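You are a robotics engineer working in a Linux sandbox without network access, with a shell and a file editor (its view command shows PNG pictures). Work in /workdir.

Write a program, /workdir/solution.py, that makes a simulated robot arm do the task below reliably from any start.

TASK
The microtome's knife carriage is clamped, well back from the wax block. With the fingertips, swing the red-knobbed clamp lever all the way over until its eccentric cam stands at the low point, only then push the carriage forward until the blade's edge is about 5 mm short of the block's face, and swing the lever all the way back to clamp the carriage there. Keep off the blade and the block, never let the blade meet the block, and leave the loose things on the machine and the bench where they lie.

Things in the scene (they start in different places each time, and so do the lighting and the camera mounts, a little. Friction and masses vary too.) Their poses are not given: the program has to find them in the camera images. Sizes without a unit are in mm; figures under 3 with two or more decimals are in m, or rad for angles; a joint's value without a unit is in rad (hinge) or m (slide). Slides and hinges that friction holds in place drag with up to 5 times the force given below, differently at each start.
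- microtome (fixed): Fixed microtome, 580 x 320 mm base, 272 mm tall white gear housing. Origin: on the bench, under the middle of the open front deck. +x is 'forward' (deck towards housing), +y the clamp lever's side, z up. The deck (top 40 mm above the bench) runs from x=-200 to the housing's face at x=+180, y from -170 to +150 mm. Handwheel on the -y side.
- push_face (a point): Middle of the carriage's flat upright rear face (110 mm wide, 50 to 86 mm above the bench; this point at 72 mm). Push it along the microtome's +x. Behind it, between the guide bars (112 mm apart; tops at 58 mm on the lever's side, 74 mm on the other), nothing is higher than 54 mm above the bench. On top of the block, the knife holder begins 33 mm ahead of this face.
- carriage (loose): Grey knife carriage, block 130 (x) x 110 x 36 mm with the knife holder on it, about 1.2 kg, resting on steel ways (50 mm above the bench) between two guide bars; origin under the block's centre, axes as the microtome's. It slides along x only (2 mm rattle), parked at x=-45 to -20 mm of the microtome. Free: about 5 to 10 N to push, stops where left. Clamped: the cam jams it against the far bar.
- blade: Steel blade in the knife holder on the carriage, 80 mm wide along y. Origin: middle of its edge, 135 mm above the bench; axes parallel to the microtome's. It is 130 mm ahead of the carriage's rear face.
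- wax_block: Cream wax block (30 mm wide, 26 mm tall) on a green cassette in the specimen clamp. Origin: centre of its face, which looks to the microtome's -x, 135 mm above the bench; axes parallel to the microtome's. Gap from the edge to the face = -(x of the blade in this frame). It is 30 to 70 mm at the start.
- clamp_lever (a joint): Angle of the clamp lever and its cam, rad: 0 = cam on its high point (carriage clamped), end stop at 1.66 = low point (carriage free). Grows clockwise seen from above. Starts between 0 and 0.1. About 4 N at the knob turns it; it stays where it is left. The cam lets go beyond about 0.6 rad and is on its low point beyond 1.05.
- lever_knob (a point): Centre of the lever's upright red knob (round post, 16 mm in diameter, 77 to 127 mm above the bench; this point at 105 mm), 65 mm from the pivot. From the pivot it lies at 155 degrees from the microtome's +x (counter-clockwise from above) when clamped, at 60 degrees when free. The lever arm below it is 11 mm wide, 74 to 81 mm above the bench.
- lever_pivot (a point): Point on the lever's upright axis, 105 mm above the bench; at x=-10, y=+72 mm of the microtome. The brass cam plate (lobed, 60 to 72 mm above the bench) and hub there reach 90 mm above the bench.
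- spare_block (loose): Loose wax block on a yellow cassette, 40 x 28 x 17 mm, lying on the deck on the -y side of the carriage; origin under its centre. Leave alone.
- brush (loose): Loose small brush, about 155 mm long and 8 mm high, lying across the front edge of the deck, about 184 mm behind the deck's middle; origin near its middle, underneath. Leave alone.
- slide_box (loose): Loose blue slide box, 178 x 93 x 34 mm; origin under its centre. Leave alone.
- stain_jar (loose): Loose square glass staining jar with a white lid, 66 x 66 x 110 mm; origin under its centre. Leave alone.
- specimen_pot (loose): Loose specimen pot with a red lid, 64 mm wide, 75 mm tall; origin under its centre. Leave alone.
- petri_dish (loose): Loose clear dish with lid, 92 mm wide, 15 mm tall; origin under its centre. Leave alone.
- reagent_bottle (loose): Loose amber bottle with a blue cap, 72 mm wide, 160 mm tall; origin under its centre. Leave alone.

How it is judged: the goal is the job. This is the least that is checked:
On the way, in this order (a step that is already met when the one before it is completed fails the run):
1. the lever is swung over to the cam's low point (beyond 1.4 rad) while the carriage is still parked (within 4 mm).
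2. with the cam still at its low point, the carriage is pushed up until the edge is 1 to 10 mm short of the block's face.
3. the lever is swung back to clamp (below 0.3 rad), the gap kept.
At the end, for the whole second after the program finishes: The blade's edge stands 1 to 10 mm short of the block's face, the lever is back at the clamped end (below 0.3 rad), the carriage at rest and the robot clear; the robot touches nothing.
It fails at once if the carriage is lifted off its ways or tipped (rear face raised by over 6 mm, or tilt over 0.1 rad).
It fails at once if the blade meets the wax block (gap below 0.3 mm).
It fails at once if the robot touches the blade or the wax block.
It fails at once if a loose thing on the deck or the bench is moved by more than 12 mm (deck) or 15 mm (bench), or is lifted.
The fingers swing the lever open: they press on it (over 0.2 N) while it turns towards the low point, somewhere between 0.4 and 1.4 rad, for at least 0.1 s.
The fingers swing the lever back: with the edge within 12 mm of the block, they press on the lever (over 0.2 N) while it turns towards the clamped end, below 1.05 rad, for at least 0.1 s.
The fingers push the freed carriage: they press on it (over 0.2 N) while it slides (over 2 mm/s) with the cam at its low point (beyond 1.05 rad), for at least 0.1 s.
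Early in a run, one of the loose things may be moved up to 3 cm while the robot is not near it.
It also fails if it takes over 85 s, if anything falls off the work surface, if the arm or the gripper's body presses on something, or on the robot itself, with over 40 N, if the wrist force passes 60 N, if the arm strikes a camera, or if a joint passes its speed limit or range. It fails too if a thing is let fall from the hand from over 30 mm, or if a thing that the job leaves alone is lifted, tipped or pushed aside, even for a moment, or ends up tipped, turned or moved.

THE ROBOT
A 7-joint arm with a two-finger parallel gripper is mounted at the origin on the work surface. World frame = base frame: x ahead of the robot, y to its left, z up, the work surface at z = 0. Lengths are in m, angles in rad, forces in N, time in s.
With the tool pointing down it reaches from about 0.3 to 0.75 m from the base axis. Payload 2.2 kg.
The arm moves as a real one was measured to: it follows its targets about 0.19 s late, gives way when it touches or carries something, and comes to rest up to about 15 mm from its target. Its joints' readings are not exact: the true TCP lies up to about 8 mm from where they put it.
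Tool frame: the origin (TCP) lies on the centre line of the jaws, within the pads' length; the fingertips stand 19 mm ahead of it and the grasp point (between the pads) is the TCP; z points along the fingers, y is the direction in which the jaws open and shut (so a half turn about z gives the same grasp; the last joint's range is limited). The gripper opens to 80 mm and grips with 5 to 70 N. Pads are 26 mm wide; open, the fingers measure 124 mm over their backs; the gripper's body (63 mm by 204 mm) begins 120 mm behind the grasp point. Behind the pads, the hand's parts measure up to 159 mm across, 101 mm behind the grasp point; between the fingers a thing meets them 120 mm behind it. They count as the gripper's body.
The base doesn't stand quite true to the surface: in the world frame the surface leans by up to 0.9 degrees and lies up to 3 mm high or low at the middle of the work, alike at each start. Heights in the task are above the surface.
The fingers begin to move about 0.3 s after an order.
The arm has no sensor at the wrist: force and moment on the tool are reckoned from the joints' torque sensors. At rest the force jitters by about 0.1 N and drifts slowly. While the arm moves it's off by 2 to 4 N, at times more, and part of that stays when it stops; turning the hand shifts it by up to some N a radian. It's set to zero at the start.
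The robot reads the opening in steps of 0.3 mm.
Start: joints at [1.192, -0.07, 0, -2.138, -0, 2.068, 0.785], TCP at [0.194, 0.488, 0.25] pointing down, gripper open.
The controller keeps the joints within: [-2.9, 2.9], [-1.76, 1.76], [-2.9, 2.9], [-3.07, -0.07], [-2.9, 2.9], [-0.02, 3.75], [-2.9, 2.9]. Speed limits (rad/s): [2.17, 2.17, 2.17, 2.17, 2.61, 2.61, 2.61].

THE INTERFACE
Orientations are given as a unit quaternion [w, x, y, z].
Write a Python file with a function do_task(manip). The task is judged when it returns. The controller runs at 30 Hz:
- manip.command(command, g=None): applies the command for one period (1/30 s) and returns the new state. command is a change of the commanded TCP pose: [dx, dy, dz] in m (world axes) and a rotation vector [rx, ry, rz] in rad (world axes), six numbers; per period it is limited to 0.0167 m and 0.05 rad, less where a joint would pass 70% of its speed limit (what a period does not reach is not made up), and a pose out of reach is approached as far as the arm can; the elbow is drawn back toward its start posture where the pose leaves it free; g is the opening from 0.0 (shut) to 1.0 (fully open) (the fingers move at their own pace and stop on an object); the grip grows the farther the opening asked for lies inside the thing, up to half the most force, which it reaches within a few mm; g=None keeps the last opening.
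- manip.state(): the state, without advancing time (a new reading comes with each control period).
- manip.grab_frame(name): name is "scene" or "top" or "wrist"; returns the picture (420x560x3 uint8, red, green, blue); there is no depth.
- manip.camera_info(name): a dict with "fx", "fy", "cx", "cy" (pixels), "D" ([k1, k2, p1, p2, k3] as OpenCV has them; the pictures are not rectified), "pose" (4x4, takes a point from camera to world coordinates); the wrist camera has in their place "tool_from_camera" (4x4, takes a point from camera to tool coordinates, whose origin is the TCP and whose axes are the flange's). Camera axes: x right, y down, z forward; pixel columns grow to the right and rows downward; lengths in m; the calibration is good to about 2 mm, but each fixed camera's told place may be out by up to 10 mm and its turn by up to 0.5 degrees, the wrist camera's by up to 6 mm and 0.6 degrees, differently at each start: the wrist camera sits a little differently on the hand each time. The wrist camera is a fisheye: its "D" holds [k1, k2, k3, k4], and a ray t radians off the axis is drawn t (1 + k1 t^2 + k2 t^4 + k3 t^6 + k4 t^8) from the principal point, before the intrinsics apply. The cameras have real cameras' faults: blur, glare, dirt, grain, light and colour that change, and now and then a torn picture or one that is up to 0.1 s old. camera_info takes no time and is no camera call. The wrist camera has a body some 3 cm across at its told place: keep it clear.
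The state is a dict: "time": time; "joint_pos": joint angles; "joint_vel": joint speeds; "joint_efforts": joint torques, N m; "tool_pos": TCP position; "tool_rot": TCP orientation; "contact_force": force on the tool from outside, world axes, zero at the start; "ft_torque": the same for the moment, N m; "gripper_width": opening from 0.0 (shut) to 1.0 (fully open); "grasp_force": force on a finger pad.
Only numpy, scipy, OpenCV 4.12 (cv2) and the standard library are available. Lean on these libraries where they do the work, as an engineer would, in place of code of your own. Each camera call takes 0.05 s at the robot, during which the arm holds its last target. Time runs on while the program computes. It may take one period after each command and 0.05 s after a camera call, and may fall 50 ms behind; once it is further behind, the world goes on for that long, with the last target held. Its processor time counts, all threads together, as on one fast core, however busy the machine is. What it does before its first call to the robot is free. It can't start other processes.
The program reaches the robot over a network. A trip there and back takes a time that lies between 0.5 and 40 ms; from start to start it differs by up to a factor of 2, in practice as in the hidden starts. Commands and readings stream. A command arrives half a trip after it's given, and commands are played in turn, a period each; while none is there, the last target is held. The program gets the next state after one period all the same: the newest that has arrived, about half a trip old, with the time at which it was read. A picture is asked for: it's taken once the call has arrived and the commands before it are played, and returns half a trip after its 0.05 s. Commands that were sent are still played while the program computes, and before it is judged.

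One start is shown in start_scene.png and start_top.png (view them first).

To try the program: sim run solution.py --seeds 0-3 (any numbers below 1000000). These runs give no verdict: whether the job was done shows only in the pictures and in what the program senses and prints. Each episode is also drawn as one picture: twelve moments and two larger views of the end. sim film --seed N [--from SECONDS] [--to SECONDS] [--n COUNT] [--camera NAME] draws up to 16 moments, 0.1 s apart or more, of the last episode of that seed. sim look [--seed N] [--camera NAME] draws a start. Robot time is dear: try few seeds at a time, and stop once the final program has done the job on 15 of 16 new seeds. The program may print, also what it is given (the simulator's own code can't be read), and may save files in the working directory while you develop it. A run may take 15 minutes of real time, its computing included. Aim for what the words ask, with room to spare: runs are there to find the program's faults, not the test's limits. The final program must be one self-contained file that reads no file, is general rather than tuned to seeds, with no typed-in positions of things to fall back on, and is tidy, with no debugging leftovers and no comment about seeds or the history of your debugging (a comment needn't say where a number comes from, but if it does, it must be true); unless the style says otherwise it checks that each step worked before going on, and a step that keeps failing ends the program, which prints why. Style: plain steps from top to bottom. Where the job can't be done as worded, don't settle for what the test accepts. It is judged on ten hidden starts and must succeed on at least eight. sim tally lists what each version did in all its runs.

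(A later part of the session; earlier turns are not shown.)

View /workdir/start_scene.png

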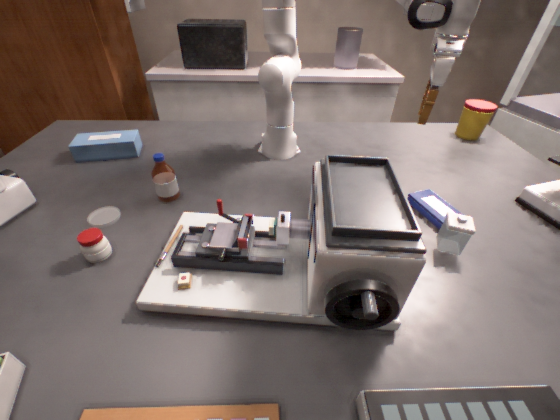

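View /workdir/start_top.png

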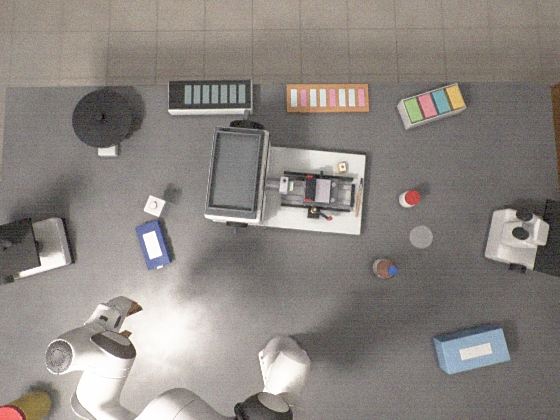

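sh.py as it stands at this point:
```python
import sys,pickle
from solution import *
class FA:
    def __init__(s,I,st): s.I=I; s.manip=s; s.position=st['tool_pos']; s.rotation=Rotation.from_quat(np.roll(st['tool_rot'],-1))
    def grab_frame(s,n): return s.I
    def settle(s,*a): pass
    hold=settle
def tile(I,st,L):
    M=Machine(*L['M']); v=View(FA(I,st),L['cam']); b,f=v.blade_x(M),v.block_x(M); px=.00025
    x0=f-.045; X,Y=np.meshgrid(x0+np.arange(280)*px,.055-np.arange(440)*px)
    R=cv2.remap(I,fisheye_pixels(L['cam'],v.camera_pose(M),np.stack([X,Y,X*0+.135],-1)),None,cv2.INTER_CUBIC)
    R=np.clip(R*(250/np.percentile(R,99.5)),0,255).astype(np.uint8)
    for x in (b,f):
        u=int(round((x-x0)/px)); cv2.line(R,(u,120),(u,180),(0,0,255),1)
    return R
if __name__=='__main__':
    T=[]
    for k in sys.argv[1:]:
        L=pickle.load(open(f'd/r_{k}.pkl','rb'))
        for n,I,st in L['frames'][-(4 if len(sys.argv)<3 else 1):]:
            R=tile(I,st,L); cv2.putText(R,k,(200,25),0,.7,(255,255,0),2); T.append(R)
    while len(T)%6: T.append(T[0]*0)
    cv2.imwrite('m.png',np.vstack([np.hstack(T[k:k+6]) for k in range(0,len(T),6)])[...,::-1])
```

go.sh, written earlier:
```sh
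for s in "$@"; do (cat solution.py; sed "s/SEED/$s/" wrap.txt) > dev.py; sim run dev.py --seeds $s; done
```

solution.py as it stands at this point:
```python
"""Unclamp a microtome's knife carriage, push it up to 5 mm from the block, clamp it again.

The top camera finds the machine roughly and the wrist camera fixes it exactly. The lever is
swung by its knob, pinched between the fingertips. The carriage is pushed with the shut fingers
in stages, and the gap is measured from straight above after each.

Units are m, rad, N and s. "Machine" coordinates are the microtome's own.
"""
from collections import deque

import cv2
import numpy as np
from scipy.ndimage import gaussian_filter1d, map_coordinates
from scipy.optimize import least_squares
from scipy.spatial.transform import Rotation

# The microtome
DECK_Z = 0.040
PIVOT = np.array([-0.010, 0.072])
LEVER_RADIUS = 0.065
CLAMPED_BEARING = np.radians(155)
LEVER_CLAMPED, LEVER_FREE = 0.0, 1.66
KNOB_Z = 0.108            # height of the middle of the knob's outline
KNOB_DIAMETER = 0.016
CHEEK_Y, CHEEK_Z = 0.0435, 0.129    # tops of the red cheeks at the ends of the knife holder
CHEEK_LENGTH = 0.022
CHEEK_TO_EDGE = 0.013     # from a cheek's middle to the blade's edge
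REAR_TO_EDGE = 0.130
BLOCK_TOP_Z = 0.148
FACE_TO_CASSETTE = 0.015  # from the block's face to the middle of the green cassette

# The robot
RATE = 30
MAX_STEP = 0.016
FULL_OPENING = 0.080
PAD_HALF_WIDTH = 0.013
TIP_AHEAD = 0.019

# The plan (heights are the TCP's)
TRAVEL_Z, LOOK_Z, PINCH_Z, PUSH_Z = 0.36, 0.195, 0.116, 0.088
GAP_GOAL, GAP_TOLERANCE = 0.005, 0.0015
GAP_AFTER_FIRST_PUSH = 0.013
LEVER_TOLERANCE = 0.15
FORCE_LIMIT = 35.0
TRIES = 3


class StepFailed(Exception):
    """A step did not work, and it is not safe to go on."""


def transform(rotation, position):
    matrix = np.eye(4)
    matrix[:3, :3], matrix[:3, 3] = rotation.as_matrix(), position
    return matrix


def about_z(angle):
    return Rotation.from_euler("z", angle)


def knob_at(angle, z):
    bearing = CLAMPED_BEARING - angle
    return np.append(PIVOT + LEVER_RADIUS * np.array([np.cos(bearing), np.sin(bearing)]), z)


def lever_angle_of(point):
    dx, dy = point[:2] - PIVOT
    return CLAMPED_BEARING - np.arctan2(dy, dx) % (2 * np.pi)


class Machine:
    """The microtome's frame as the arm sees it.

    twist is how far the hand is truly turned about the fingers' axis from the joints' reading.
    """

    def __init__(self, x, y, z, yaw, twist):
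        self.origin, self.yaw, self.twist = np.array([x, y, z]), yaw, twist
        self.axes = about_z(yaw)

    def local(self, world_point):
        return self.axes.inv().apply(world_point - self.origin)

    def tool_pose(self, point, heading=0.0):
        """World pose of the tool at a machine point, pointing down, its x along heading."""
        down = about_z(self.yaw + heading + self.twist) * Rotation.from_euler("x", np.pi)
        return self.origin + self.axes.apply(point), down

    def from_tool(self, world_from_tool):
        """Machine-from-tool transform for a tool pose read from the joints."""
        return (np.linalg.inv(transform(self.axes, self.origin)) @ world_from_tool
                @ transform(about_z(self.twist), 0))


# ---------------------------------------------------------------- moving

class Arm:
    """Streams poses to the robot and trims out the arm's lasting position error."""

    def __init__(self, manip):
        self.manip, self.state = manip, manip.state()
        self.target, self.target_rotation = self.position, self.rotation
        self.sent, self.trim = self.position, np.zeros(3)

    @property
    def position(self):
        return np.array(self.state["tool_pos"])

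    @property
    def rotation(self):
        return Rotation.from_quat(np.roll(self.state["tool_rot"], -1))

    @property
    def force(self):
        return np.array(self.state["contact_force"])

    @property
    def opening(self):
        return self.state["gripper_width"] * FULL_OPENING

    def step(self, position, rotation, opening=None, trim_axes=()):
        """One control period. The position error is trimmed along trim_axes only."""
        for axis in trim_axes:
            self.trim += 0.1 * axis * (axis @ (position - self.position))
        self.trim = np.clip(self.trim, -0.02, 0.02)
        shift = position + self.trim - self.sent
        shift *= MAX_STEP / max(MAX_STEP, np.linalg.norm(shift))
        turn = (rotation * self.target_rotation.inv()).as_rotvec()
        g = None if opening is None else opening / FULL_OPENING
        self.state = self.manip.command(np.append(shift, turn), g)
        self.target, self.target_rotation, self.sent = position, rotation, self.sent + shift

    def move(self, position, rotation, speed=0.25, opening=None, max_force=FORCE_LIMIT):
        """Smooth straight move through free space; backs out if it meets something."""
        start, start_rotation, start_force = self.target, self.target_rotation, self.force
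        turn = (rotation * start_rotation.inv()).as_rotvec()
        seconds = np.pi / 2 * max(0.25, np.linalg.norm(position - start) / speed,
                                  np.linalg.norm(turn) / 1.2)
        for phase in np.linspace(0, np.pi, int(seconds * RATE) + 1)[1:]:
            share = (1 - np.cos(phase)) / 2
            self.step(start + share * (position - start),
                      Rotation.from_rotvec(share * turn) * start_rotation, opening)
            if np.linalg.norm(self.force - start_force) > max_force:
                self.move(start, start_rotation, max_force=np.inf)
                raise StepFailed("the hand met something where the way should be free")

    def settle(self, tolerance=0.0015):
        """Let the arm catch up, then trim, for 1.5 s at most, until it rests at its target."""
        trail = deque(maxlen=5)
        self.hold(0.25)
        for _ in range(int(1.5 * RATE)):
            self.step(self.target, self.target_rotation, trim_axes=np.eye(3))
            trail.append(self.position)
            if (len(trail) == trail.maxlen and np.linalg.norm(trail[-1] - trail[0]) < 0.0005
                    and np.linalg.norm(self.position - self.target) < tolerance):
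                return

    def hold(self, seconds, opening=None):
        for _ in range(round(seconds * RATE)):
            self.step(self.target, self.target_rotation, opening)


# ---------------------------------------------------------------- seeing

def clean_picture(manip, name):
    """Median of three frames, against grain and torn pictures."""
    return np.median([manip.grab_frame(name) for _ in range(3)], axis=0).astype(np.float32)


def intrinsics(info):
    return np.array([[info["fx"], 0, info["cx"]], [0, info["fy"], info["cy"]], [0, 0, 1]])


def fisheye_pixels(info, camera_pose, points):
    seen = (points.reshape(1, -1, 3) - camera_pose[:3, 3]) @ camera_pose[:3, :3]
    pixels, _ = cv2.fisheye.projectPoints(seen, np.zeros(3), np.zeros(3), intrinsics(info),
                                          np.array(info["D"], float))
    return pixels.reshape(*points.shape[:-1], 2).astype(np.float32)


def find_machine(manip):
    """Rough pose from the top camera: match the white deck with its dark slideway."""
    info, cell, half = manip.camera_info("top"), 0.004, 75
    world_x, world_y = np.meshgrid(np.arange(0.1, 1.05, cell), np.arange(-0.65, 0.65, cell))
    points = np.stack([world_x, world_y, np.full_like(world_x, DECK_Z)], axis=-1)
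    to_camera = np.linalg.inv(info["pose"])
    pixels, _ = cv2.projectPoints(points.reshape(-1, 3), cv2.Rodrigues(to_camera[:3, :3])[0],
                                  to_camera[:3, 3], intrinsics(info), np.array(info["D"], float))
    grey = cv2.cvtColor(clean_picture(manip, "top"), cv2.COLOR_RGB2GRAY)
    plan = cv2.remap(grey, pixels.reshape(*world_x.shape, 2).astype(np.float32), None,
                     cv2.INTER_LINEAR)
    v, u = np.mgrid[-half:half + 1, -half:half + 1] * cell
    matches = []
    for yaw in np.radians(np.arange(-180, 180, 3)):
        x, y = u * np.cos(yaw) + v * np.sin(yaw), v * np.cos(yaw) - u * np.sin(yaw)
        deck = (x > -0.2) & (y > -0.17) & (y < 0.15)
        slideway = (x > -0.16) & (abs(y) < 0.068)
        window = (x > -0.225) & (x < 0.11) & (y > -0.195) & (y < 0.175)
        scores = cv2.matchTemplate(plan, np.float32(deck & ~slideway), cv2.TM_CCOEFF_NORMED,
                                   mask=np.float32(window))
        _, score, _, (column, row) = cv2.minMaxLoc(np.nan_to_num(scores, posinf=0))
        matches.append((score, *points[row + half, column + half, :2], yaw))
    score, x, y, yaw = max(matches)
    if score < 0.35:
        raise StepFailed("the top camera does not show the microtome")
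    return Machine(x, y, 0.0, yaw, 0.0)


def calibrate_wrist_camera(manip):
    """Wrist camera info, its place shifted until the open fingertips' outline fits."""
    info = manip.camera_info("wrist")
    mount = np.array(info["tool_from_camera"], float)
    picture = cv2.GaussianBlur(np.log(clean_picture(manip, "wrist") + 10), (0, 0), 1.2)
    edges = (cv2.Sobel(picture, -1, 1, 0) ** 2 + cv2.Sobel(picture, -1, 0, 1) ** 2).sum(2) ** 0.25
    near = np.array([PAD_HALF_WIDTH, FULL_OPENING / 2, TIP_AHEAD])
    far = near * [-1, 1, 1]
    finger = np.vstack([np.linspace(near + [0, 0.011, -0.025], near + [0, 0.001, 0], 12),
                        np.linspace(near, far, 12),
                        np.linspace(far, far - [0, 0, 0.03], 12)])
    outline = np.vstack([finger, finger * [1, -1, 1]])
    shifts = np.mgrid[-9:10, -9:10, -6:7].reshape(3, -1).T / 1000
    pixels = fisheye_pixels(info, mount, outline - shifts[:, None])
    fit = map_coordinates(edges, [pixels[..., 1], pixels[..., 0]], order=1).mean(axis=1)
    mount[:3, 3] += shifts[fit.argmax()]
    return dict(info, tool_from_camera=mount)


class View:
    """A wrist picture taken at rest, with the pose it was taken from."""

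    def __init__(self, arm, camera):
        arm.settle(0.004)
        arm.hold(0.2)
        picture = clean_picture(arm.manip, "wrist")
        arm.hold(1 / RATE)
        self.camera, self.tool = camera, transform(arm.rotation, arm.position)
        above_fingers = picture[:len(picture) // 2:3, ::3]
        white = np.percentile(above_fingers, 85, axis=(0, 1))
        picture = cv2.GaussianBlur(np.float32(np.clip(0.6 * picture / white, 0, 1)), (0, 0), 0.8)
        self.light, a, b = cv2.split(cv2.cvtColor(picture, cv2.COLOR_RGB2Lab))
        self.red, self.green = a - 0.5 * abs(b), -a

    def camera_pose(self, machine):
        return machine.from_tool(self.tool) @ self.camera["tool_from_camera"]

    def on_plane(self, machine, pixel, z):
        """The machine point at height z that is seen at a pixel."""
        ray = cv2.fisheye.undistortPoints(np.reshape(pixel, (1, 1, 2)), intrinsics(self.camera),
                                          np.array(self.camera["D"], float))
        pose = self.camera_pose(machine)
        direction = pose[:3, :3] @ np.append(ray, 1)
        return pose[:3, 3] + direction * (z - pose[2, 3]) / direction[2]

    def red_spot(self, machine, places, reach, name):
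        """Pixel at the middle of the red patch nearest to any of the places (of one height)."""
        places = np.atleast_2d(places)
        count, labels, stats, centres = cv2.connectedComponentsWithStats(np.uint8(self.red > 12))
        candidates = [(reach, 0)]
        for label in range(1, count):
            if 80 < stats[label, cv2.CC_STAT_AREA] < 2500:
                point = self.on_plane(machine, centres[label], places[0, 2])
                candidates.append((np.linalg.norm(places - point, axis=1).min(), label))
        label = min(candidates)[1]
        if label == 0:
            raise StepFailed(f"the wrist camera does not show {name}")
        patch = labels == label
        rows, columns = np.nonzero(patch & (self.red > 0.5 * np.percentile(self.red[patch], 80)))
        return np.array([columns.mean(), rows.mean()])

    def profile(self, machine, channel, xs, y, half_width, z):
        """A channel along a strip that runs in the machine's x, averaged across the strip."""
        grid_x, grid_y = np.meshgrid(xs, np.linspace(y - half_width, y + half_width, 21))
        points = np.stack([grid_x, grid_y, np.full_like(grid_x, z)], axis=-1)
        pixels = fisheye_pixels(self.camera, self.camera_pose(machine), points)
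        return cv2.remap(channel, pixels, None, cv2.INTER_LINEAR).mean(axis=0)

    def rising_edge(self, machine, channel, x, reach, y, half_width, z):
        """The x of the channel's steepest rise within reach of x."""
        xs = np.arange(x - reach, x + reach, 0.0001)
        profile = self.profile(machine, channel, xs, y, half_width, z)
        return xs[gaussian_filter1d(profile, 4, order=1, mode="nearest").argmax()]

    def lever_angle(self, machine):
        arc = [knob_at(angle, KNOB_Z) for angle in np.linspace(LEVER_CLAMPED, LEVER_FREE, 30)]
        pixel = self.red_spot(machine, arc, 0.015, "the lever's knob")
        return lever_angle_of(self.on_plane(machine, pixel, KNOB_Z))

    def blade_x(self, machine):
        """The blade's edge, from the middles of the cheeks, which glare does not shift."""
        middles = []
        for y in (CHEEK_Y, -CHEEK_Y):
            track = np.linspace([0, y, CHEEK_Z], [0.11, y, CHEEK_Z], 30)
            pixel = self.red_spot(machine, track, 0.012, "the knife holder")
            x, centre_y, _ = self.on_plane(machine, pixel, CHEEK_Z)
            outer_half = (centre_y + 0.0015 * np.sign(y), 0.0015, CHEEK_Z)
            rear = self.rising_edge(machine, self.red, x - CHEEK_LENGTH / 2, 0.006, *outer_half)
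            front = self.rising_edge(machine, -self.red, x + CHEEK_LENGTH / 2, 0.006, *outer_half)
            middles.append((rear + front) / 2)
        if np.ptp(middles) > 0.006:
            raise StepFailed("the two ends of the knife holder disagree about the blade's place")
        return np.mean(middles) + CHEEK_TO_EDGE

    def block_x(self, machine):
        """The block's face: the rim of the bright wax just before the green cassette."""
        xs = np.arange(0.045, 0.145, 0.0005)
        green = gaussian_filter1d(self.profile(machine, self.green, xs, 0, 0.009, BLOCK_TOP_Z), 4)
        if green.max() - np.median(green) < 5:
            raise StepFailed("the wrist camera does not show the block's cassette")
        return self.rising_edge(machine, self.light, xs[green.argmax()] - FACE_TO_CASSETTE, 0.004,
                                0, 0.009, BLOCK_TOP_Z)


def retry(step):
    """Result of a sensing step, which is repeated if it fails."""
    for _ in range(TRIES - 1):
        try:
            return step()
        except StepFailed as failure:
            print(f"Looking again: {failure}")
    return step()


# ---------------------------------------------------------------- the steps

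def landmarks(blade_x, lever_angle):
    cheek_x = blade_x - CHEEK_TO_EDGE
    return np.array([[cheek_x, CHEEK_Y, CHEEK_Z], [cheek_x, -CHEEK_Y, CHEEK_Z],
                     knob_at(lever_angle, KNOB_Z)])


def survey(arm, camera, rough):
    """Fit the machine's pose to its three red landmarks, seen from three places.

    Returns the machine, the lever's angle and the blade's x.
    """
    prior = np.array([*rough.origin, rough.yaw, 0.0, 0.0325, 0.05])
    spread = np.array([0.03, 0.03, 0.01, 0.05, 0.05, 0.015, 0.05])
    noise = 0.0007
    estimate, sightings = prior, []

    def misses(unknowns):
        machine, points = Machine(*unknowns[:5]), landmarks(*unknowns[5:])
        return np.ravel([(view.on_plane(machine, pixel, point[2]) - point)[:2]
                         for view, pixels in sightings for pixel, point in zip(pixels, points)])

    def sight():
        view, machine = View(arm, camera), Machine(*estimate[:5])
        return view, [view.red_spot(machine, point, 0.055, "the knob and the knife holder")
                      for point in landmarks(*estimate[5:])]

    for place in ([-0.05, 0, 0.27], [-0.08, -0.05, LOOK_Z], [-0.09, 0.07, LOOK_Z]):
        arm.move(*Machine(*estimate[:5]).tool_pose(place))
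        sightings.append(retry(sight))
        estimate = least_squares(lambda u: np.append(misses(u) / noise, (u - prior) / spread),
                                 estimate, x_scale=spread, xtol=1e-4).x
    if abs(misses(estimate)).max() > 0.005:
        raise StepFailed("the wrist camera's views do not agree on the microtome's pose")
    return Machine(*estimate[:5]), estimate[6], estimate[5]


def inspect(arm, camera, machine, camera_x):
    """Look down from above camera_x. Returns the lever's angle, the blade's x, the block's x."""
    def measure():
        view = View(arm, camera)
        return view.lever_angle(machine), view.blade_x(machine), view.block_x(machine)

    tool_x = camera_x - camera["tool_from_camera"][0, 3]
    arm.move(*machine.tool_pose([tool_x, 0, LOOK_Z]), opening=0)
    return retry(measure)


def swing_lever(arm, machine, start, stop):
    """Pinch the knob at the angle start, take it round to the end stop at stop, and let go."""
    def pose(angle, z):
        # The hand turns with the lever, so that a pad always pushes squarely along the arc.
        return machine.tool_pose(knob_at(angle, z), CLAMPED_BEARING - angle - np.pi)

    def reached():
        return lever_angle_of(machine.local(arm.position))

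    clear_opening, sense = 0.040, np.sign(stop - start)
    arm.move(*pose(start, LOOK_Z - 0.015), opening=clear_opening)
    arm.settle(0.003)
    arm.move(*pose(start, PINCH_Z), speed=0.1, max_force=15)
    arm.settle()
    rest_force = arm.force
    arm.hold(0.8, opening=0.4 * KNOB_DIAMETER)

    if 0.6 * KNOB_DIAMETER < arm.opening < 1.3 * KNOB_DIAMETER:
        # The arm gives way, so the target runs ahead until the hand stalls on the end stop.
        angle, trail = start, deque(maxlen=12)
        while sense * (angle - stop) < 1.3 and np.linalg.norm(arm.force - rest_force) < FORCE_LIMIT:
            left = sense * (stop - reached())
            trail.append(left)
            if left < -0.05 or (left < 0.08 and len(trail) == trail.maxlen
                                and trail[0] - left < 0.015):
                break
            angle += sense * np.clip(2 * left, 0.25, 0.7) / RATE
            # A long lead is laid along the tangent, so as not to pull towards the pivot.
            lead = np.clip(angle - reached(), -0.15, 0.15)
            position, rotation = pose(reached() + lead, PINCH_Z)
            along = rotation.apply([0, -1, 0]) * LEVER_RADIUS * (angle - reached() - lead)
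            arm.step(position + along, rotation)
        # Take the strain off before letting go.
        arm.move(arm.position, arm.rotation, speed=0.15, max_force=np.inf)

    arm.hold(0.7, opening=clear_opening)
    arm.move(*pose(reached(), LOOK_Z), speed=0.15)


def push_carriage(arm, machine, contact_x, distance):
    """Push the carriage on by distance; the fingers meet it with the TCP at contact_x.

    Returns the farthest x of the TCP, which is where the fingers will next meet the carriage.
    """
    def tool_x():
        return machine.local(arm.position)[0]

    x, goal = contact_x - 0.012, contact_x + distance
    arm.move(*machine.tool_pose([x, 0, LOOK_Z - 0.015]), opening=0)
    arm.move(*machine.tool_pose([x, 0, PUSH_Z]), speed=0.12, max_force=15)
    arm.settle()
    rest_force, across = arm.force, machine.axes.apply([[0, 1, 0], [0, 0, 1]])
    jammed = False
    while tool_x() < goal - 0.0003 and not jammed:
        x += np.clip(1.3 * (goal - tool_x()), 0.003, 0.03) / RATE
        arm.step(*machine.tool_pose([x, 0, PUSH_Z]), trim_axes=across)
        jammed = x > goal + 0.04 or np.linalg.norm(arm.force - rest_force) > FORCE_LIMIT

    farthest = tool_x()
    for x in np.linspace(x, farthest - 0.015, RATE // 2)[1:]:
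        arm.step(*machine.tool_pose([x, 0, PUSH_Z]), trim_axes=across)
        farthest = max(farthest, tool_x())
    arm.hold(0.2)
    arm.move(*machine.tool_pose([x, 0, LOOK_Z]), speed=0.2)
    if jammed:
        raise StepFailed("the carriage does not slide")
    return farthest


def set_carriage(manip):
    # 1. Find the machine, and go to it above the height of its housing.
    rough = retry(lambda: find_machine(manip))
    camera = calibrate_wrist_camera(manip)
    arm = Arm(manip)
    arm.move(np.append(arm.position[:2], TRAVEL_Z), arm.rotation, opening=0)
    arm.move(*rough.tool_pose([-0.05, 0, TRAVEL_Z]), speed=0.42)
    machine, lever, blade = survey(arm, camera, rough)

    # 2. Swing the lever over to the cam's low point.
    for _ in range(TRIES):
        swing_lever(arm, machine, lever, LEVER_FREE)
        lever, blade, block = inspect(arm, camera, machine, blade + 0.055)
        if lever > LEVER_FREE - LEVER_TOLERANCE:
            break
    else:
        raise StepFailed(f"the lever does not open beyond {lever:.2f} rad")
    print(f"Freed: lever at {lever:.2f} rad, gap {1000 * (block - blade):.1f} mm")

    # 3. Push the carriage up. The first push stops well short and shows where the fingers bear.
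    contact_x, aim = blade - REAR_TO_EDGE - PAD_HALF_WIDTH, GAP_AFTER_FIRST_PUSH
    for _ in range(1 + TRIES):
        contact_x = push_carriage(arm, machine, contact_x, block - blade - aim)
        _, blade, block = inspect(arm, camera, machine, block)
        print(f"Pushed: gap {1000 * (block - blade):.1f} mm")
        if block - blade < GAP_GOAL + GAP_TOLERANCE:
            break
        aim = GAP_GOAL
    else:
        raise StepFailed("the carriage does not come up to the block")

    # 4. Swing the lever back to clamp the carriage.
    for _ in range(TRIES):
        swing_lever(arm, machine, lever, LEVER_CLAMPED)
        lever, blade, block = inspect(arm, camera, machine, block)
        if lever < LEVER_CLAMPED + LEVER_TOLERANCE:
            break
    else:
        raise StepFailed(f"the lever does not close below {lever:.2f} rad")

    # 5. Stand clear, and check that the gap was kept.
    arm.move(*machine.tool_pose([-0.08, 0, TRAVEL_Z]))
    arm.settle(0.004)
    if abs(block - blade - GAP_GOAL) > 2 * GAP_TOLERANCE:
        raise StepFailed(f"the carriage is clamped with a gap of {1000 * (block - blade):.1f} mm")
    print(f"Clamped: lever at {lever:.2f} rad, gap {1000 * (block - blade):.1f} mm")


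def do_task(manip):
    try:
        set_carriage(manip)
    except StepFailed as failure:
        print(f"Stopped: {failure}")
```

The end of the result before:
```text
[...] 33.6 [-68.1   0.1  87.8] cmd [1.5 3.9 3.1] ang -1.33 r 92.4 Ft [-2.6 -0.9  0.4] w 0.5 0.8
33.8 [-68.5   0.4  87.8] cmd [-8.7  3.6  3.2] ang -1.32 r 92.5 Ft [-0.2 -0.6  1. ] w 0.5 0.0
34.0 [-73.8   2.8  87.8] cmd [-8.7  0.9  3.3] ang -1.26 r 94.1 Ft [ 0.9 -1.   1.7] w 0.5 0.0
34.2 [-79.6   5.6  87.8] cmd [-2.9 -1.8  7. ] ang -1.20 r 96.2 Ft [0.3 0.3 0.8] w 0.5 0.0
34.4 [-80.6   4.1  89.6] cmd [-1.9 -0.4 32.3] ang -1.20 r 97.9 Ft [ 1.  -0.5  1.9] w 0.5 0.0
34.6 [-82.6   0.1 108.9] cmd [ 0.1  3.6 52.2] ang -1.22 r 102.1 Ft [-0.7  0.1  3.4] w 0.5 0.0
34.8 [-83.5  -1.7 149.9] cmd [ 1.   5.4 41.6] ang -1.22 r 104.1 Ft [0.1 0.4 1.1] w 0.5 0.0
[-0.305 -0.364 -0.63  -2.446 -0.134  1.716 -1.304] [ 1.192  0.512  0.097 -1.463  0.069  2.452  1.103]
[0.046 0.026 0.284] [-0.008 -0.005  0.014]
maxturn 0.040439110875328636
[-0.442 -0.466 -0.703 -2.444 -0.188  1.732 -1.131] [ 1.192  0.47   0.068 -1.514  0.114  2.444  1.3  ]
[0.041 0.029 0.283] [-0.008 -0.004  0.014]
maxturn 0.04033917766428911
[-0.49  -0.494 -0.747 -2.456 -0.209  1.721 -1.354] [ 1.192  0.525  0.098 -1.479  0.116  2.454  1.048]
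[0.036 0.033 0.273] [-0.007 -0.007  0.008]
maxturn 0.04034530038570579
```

```bash
cd /workdir; python3 - <<'E'
s=open('solution.py').read()
s=s.replace("GAP_AFTER_FIRST_PUSH = 0.013\n","GAP_AFTER_FIRST_PUSH = 0.013\nCLAMP_CREEP = 0.0005      # the closing cam draws the carriage on by about this much\n")
s=s.replace("aim = GAP_GOAL\n","aim = GAP_GOAL + CLAMP_CREEP\n")
s=s.replace("block - blade < GAP_GOAL + GAP_TOLERANCE","block - blade < GAP_GOAL + CLAMP_CREEP + GAP_TOLERANCE")
open('solution.py','w').write(s)
E
grep -n CLAMP_CREEP solution.py; bash go.sh 4 5 6 15 | grep -v -e '^1 run' -e drawn
```

```text
43:CLAMP_CREEP = 0.0005      # the closing cam draws the carriage on by about this much
468:        if block - blade < GAP_GOAL + CLAMP_CREEP + GAP_TOLERANCE:
470:        aim = GAP_GOAL + CLAMP_CREEP
seed 4: ran (67.4 s, 1.27 s of it while the program computed)
  peaks (forces smoothed over 0.04 s; joint_speed as a share of its limit): {'wrist_N': 15.88, 'joint_speed': 0.47}
  printed:
      rough [ 0.62  -0.122  0.   ] 1.414 cam [ 0.0815  0.0047 -0.1642]
      5.2-13.5 survey [] [0.6282, -0.1401, -0.0046, 1.4152, 0.0465, 0.1635, 0.0405]
      13.5-23.2 swing_lever [0.1635, 1.66] None
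      23.2-26.9 inspect [0.0955] [1.716, 0.0402, 0.0885]
    Freed: lever at 1.72 rad, gap 48.3 mm
      26.9-35.2 push_carriage [-0.1028, 0.0353] -0.0674
      35.2-37.7 inspect [0.0885] [1.6737, 0.0703, 0.0883]
    Pushed: gap 18.0 mm
      37.7-45.2 push_carriage [-0.0674, 0.0125] -0.0547
      45.2-47.9 inspect [0.0883] [1.6698, 0.0828, 0.0878]
    Pushed: gap 5.0 mm
      47.9-60.1 swing_lever [1.716, 0.0] None
      60.1-63.1 inspect [0.0878] [0.0375, 0.083, 0.0876]
    Clamped: lever at 0.04 rad, gap 4.6 mm
seed 5: ran (65.84 s, 1.07 s of it while the program computed)
  peaks (forces smoothed over 0.04 s; joint_speed as a share of its limit): {'wrist_N': 14.03, 'joint_speed': 0.47}
  printed:
      rough [ 0.62  -0.078  0.   ] 1.518 cam [ 0.0805  0.0048 -0.1702]
      4.9-12.6 survey [] [0.6233, -0.0887, 0.0013, 1.4936, 0.032, 0.0161, 0.0228]
      12.6-22.1 swing_lever [0.0161, 1.66] None
      22.1-25.8 inspect [0.0778] [1.6614, 0.0188, 0.0768]
    Freed: lever at 1.66 rad, gap 58.0 mm
      25.8-34.4 push_carriage [-0.1242, 0.045] -0.0791
      34.4-36.6 inspect [0.0768] [1.6606, 0.0608, 0.0764]
    Pushed: gap 15.6 mm
      36.6-44.1 push_carriage [-0.0791, 0.0101] -0.0688
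      44.1-46.9 inspect [0.0764] [1.6628, 0.0711, 0.0764]
    Pushed: gap 5.3 mm
      46.9-59.0 swing_lever [1.6614, 0.0] None
      59.0-62.0 inspect [0.0764] [-0.0059, 0.071, 0.0762]
    Clamped: lever at -0.01 rad, gap 5.2 mm
seed 6: ran (15.29 s, 1.18 s of it while the program computed)
  peaks (forces smoothed over 0.04 s; joint_speed as a share of its limit): {'wrist_N': 1.79, 'joint_speed': 0.44}
  printed:
    Looking again: the wrist camera does not show the knob and the knife holder
    Looking again: the wrist camera does not show the knob and the knife holder
    Stopped: the wrist camera does not show the knob and the knife holder
seed 15: ran (64.99 s, 1.05 s of it while the program computed)
  peaks (forces smoothed over 0.04 s; joint_speed as a share of its limit): {'wrist_N': 12.41, 'joint_speed': 0.48}
  printed:
      rough [ 0.616 -0.07   0.   ] 1.414 cam [ 0.0845  0.0108 -0.1632]
      4.8-12.5 survey [] [0.6151, -0.0893, 0.0006, 1.4064, 0.033, 0.0559, 0.0367]
      12.5-22.0 swing_lever [0.0559, 1.66] None
      22.0-25.8 inspect [0.0917] [1.6951, 0.0343, 0.079]
    Freed: lever at 1.70 rad, gap 44.7 mm
      25.8-34.1 push_carriage [-0.1087, 0.0317] -0.0769
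      34.1-36.1 inspect [0.079] [1.7017, 0.0623, 0.0781]
    Pushed: gap 15.8 mm
      36.1-43.5 push_carriage [-0.0769, 0.0103] -0.0665
      43.5-45.9 inspect [0.0781] [1.698, 0.0731, 0.0786]
    Pushed: gap 5.5 mm
      45.9-59.5 swing_lever [1.6951, 0.0] None
      59.5-62.0 inspect [0.0786] [-0.0052, 0.0734, 0.0786]
    Clamped: lever at -0.01 rad, gap 5.2 mm
```

```bash
cd /workdir; cat > rm.py <<'E'
from sh import *
T=[];U=[]
for a in sys.argv[1:]:
    k,j=a.split(':'); L=pickle.load(open(f'd/r_{k}.pkl','rb')); n,I,st=L['frames'][int(j)]; print(len(L['frames']))
    v=View(FA(I,st),None); T.append(I); g=np.clip(np.dstack([v.red]*3)*4+60,0,255).astype(np.uint8); g[v.red>12,2]=0; U.append(g)
cv2.imwrite('m.png',np.vstack([np.hstack(T),np.hstack(U)])[...,::-1])
E
python3 rm.py 6:2 6:-1 4:4
```

View /workdir/m.png

```text
7
7
9
```

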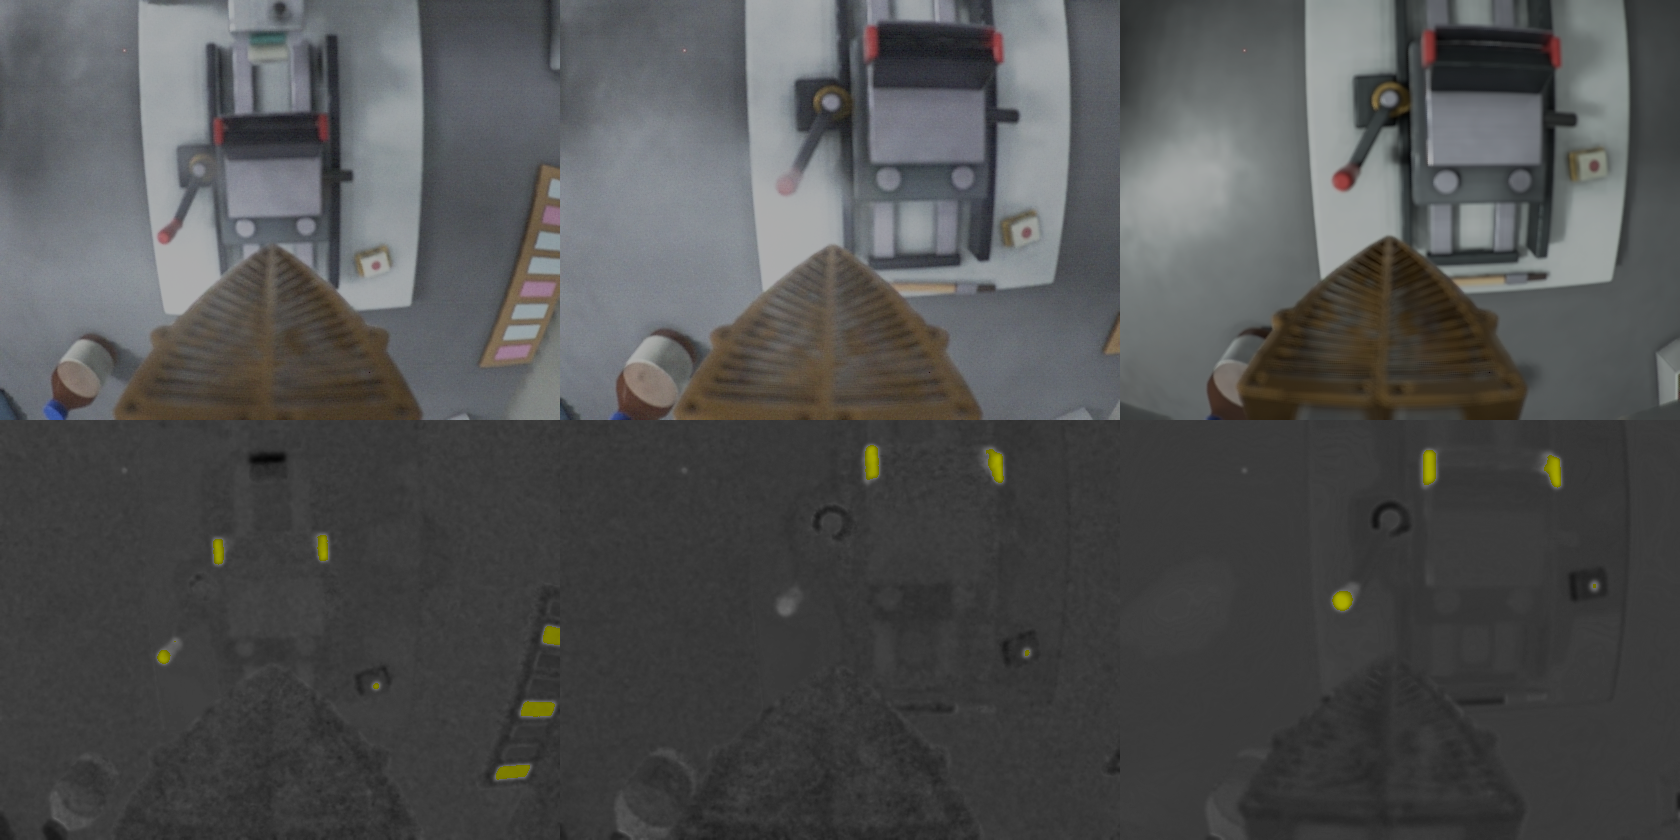

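```bash
cd /workdir; cat > ed.py <<'E'
s=open('solution.py').read()
def R(a,b):
    global s
    assert s.count(a)==1,a
    s=s.replace(a,b)
R(s[s.index("    def on_plane"):s.index("    def profile")],'''    def pixels_of(self, machine, points):
        return fisheye_pixels(self.camera, self.camera_pose(machine), points)

    def on_plane(self, machine, pixels, z):
        """The machine points at height z that are seen at the pixels."""
        rays = cv2.fisheye.undistortPoints(np.reshape(pixels, (-1, 1, 2)).astype(float),
                                           intrinsics(self.camera), np.float64(self.camera["D"]))
        pose = self.camera_pose(machine)
        directions = cv2.convertPointsToHomogeneous(rays)[:, 0] @ pose[:3, :3].T
        return np.squeeze(pose[:3, 3] + directions * (z - pose[2, 3]) / directions[:, 2:])

    def red_patch(self, machine, places, reach, name):
        """The reddest patch within reach of the places, as points at their height."""
        places = np.atleast_2d(places)
        distance = np.linalg.norm(places[0] - self.camera_pose(machine)[:3, 3])
        search = np.zeros(self.red.shape, np.uint8)
        for u, v in self.pixels_of(machine, places):
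            cv2.circle(search, (int(u), int(v)), int(self.camera["fx"] * reach / distance), 1, -1)
        _, peak, _, (column, row) = cv2.minMaxLoc(cv2.GaussianBlur(self.red, (0, 0), 2.5), search)
        _, labels = cv2.connectedComponents(np.uint8(self.red > 0.5 * peak))
        pixels = cv2.findNonZero(np.uint8(labels == labels[row, column]))
        if peak < 7 or not 80 < len(pixels) < 2500:
            raise StepFailed(f"the wrist camera does not show {name}")
        return self.on_plane(machine, pixels, places[0, 2])

    def cheek(self, machine, places, reach):
        return self.red_patch(machine, places, reach, "the knife holder").mean(axis=0)

    def knob(self, machine, places, reach):
        """Centre of the knob's head, found from the outline's far end: its sides may be dark."""
        patch = self.red_patch(machine, places, reach, "the lever's knob")
        middle = patch.mean(axis=0)
        ray = middle - self.camera_pose(machine)[:3, 3]
        away = ray * [1, 1, 0] / np.linalg.norm(ray[:2])
        head_radius = KNOB_DIAMETER / 2 * np.linalg.norm(ray) / -ray[2]
        return middle + away * (((patch - middle) @ away).max() - head_radius)

''')
R('''        pixels = fisheye_pixels(self.camera, self.camera_pose(machine), points)
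        return cv2.remap(channel, pixels, None, cv2.INTER_LINEAR).mean(axis=0)''','''        return cv2.remap(channel, self.pixels_of(machine, points), None, cv2.INTER_LINEAR).mean(0)''')
R('''        pixel = self.red_spot(machine, arc, 0.015, "the lever's knob")
        return lever_angle_of(self.on_plane(machine, pixel, KNOB_Z))''','''        return lever_angle_of(self.knob(machine, arc, 0.012))''')
R('''            pixel = self.red_spot(machine, track, 0.012, "the knife holder")
            x, centre_y, _ = self.on_plane(machine, pixel, CHEEK_Z)''','''            x, centre_y, _ = self.cheek(machine, track, 0.012)''')
R("KNOB_Z = 0.108            # height of the middle of the knob's outline","KNOB_Z = 0.119            # centre of the knob's rounded head")
R(s[s.index("def retry"):s.index("# ---------------------------------------------------------------- the steps")],'''def look(arm, camera, machine, place, measure):
    """measure(view) from a place; failing that, from beside it, to dodge glare and lens dirt."""
    for aside in (0, -0.03, 0.03):
        arm.move(*machine.tool_pose(np.add(place, [0, aside, 0])), opening=0)
        try:
            return measure(View(arm, camera))
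        except StepFailed as failure:
            print(f"Poor view: {failure}")
    raise StepFailed("no usable wrist picture from three viewpoints")


''')
R(s[s.index("    def sight():"):s.index("    for place in")],'''    def sight(view):
        machine, reach = Machine(*estimate[:5]), 0.02 if sightings else 0.045
        left, right, knob = landmarks(*estimate[5:])
        found = [view.cheek(machine, left, reach), view.cheek(machine, right, reach),
                 view.knob(machine, knob, reach)]
        return view, view.pixels_of(machine, np.array(found))

''')
R('''        arm.move(*Machine(*estimate[:5]).tool_pose(place))
        sightings.append(retry(sight))''','''        sightings.append(look(arm, camera, Machine(*estimate[:5]), place, sight))''')
R('''    def measure():
        view = View(arm, camera)
''','''    def measure(view):
''')
R('''    arm.move(*machine.tool_pose([tool_x, 0, LOOK_Z]), opening=0)
    return retry(measure)''','''    return look(arm, camera, machine, [tool_x, 0, LOOK_Z], measure)''')
R("retry(lambda: find_machine(manip))","find_machine(manip)")
open('solution.py','w').write(s)
E
python3 ed.py
cat > off.py <<'E'
from sh import *
import solution as S
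np.set_printoptions(precision=4,suppress=True,linewidth=200)
ls=S.least_squares; last=[0]
def ls2(*a,**k): last[0]=ls(*a,**k); return last[0]
S.least_squares=ls2
cam0=pickle.load(open('d/r_3.pkl','rb'))['cam']
for kz in eval(sys.argv[1]):
  S.KNOB_Z=kz; print(kz)
  for k in sys.argv[2:]:
    L=pickle.load(open(f'd/r_{k}.pkl','rb')); cam=L.get('cam',cam0); V=[View(FA(I,st),cam) for n,I,st in L['frames'][2:]]
    T=V[0].tool; yaw=np.arctan2(T[1,0],T[0,0]); o=T[:3,3]+.05*T[:3,0]
    it=iter(V); S.look=lambda a,c,m,p,f:f(next(it))
    M,l,b=S.survey(None,cam,Machine(o[0],o[1],0,yaw,0)); r=last[0].fun[:18]*.7
    print(k,M.origin,'%.3f %.3f lever %.3f blade %.4f rms %.2f max %.2f'%(M.yaw,M.twist,l,b,r.std(),abs(r).max()),[round(float(v.lever_angle(M)),2) for v in V[3:]],end=' ')
    if 'M' in L:
        xs=np.arange(.045,.145,.0005); G=[gaussian_filter1d(v.profile(M,v.green,xs,0,.009,.148),4) for v in V[3:]]
        print([round(1000*float(v.block_x(M)-v.blade_x(M)),1) for v in V[3:]],'green %.1f'%min(g.max()-np.median(g) for g in G),end='')
    print()
E
python3 off.py '(.116,.119,.123)' 0 1 2 3 4 5 6 15
```

```text
0.116
0 [ 0.6119 -0.1676  0.0013] 1.391 0.044 lever 0.061 blade 0.0410 rms 1.64 max 3.20 [1.64, 1.65, 1.65, -0.01] [37.2, 14.0, 3.9, 3.7] green 10.0
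1 [ 0.6056 -0.0686  0.0004] 1.746 0.041 lever 0.080 blade 0.0295 rms 1.13 max 2.18 [1.67, 1.67, 1.66, 0.01] [63.1, 16.2, 4.9, 4.0] green 8.5
2 [ 0.5906 -0.1644 -0.0001] 1.420 0.039 lever 0.049 blade 0.0358 rms 0.98 max 1.68 [1.67, 1.68, 1.68, 0.01] [46.0, 14.2, 4.9, 4.7] green 7.5
3 [ 0.5788 -0.1758 -0.0005] 1.604 0.041 lever 0.105 blade 0.0248 rms 1.38 max 2.27 [1.67, 1.66, 1.66, 0.01] [64.8, 17.4, 4.7, 4.4] green 8.3
4 [ 0.6289 -0.1358 -0.0069] 1.418 0.045 lever 0.110 blade 0.0365 rms 1.29 max 2.08 [1.65, 1.65, 1.65, 0.02] [48.9, 18.3, 5.3, 4.8] green 9.5
5 [ 0.6235 -0.0887  0.0027] 1.491 0.035 lever 0.022 blade 0.0227 rms 1.09 max 1.93 [1.67, 1.67, 1.67, 0.01] [57.5, 15.4, 5.1, 5.2] green 8.3
6 [ 0.5949 -0.0792  0.0013] 1.718 0.039 lever 0.104 blade 0.0426 rms 1.43 max 2.21 [0.09, 0.08] 
15 [ 0.6154 -0.0896  0.0022] 1.399 0.037 lever 0.058 blade 0.0369 rms 1.60 max 2.56 [1.65, 1.66, 1.66, 0.0] [44.3, 15.5, 5.3, 5.0] green 7.4
0.119
0 [ 0.6122 -0.1664  0.0006] 1.392 0.043 lever 0.045 blade 0.0397 rms 1.48 max 2.63 [1.65, 1.65, 1.65, -0.02] [37.3, 14.0, 4.0, 3.8] green 10.0
1 [ 0.6053 -0.0673 -0.0003] 1.747 0.040 lever 0.063 blade 0.0281 rms 0.99 max 1.92 [1.67, 1.67, 1.67, -0.0] [63.3, 16.3, 5.0, 4.1] green 8.6
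2 [ 0.5908 -0.1632 -0.0008] 1.420 0.039 lever 0.033 blade 0.0346 rms 0.85 max 1.55 [1.67, 1.68, 1.68, 0.0] [46.2, 14.4, 5.0, 4.9] green 7.4
3 [ 0.5788 -0.1746 -0.0012] 1.605 0.040 lever 0.088 blade 0.0236 rms 1.22 max 1.84 [1.67, 1.66, 1.66, -0.01] [65.1, 17.5, 4.7, 4.5] green 8.3
4 [ 0.6291 -0.1347 -0.0076] 1.419 0.045 lever 0.094 blade 0.0354 rms 1.16 max 1.87 [1.65, 1.65, 1.65, 0.01] [49.1, 18.4, 5.3, 4.8] green 9.5
5 [ 0.6236 -0.0876  0.002 ] 1.491 0.035 lever 0.008 blade 0.0216 rms 0.96 max 2.03 [1.67, 1.67, 1.67, -0.0] [57.8, 15.5, 5.2, 5.3] green 8.3
6 [ 0.5947 -0.0779  0.0006] 1.719 0.039 lever 0.088 blade 0.0414 rms 1.31 max 2.30 [0.08, 0.07] 
15 [ 0.6156 -0.0883  0.0015] 1.399 0.037 lever 0.041 blade 0.0356 rms 1.47 max 2.32 [1.66, 1.66, 1.66, -0.01] [44.5, 15.6, 5.5, 5.1] green 7.5
0.123
0 [ 0.6125 -0.1647 -0.0004] 1.392 0.043 lever 0.024 blade 0.0381 rms 1.30 max 2.23 [1.65, 1.65, 1.65, -0.04] [37.5, 14.1, 4.0, 3.8] green 10.0
1 [ 0.605  -0.0656 -0.0013] 1.748 0.040 lever 0.041 blade 0.0264 rms 0.88 max 1.79 [1.67, 1.67, 1.67, -0.02] [63.6, 16.5, 5.0, 4.2] green 8.6
2 [ 0.591  -0.1615 -0.0018] 1.421 0.039 lever 0.012 blade 0.0330 rms 0.78 max 1.61 [1.68, 1.68, 1.68, -0.02] [46.5, 14.4, 5.1, 4.9] green 7.4
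3 [ 0.5787 -0.1729 -0.0022] 1.606 0.040 lever 0.066 blade 0.0220 rms 1.08 max 1.95 [1.67, 1.67, 1.67, -0.02] [65.6, 17.5, 4.8, 4.5] green 8.3
4 [ 0.6293 -0.1331 -0.0086] 1.420 0.045 lever 0.073 blade 0.0339 rms 1.07 max 2.04 [1.66, 1.66, 1.66, -0.01] [49.4, 18.6, 5.4, 4.8] green 9.5
5 [ 0.6237 -0.0862  0.001 ] 1.492 0.035 lever -0.012 blade 0.0202 rms 0.85 max 2.17 [1.68, 1.67, 1.67, -0.02] [58.1, 15.6, 5.3, 5.3] green 8.2
6 [ 0.5945 -0.0763 -0.0004] 1.720 0.039 lever 0.066 blade 0.0399 rms 1.21 max 2.47 [0.07, 0.06] 
15 [ 0.6159 -0.0867  0.0005] 1.400 0.037 lever 0.019 blade 0.0340 rms 1.34 max 2.39 [1.66, 1.67, 1.67, -0.03] [44.8, 15.7, 5.5, 5.2] green 7.5
```

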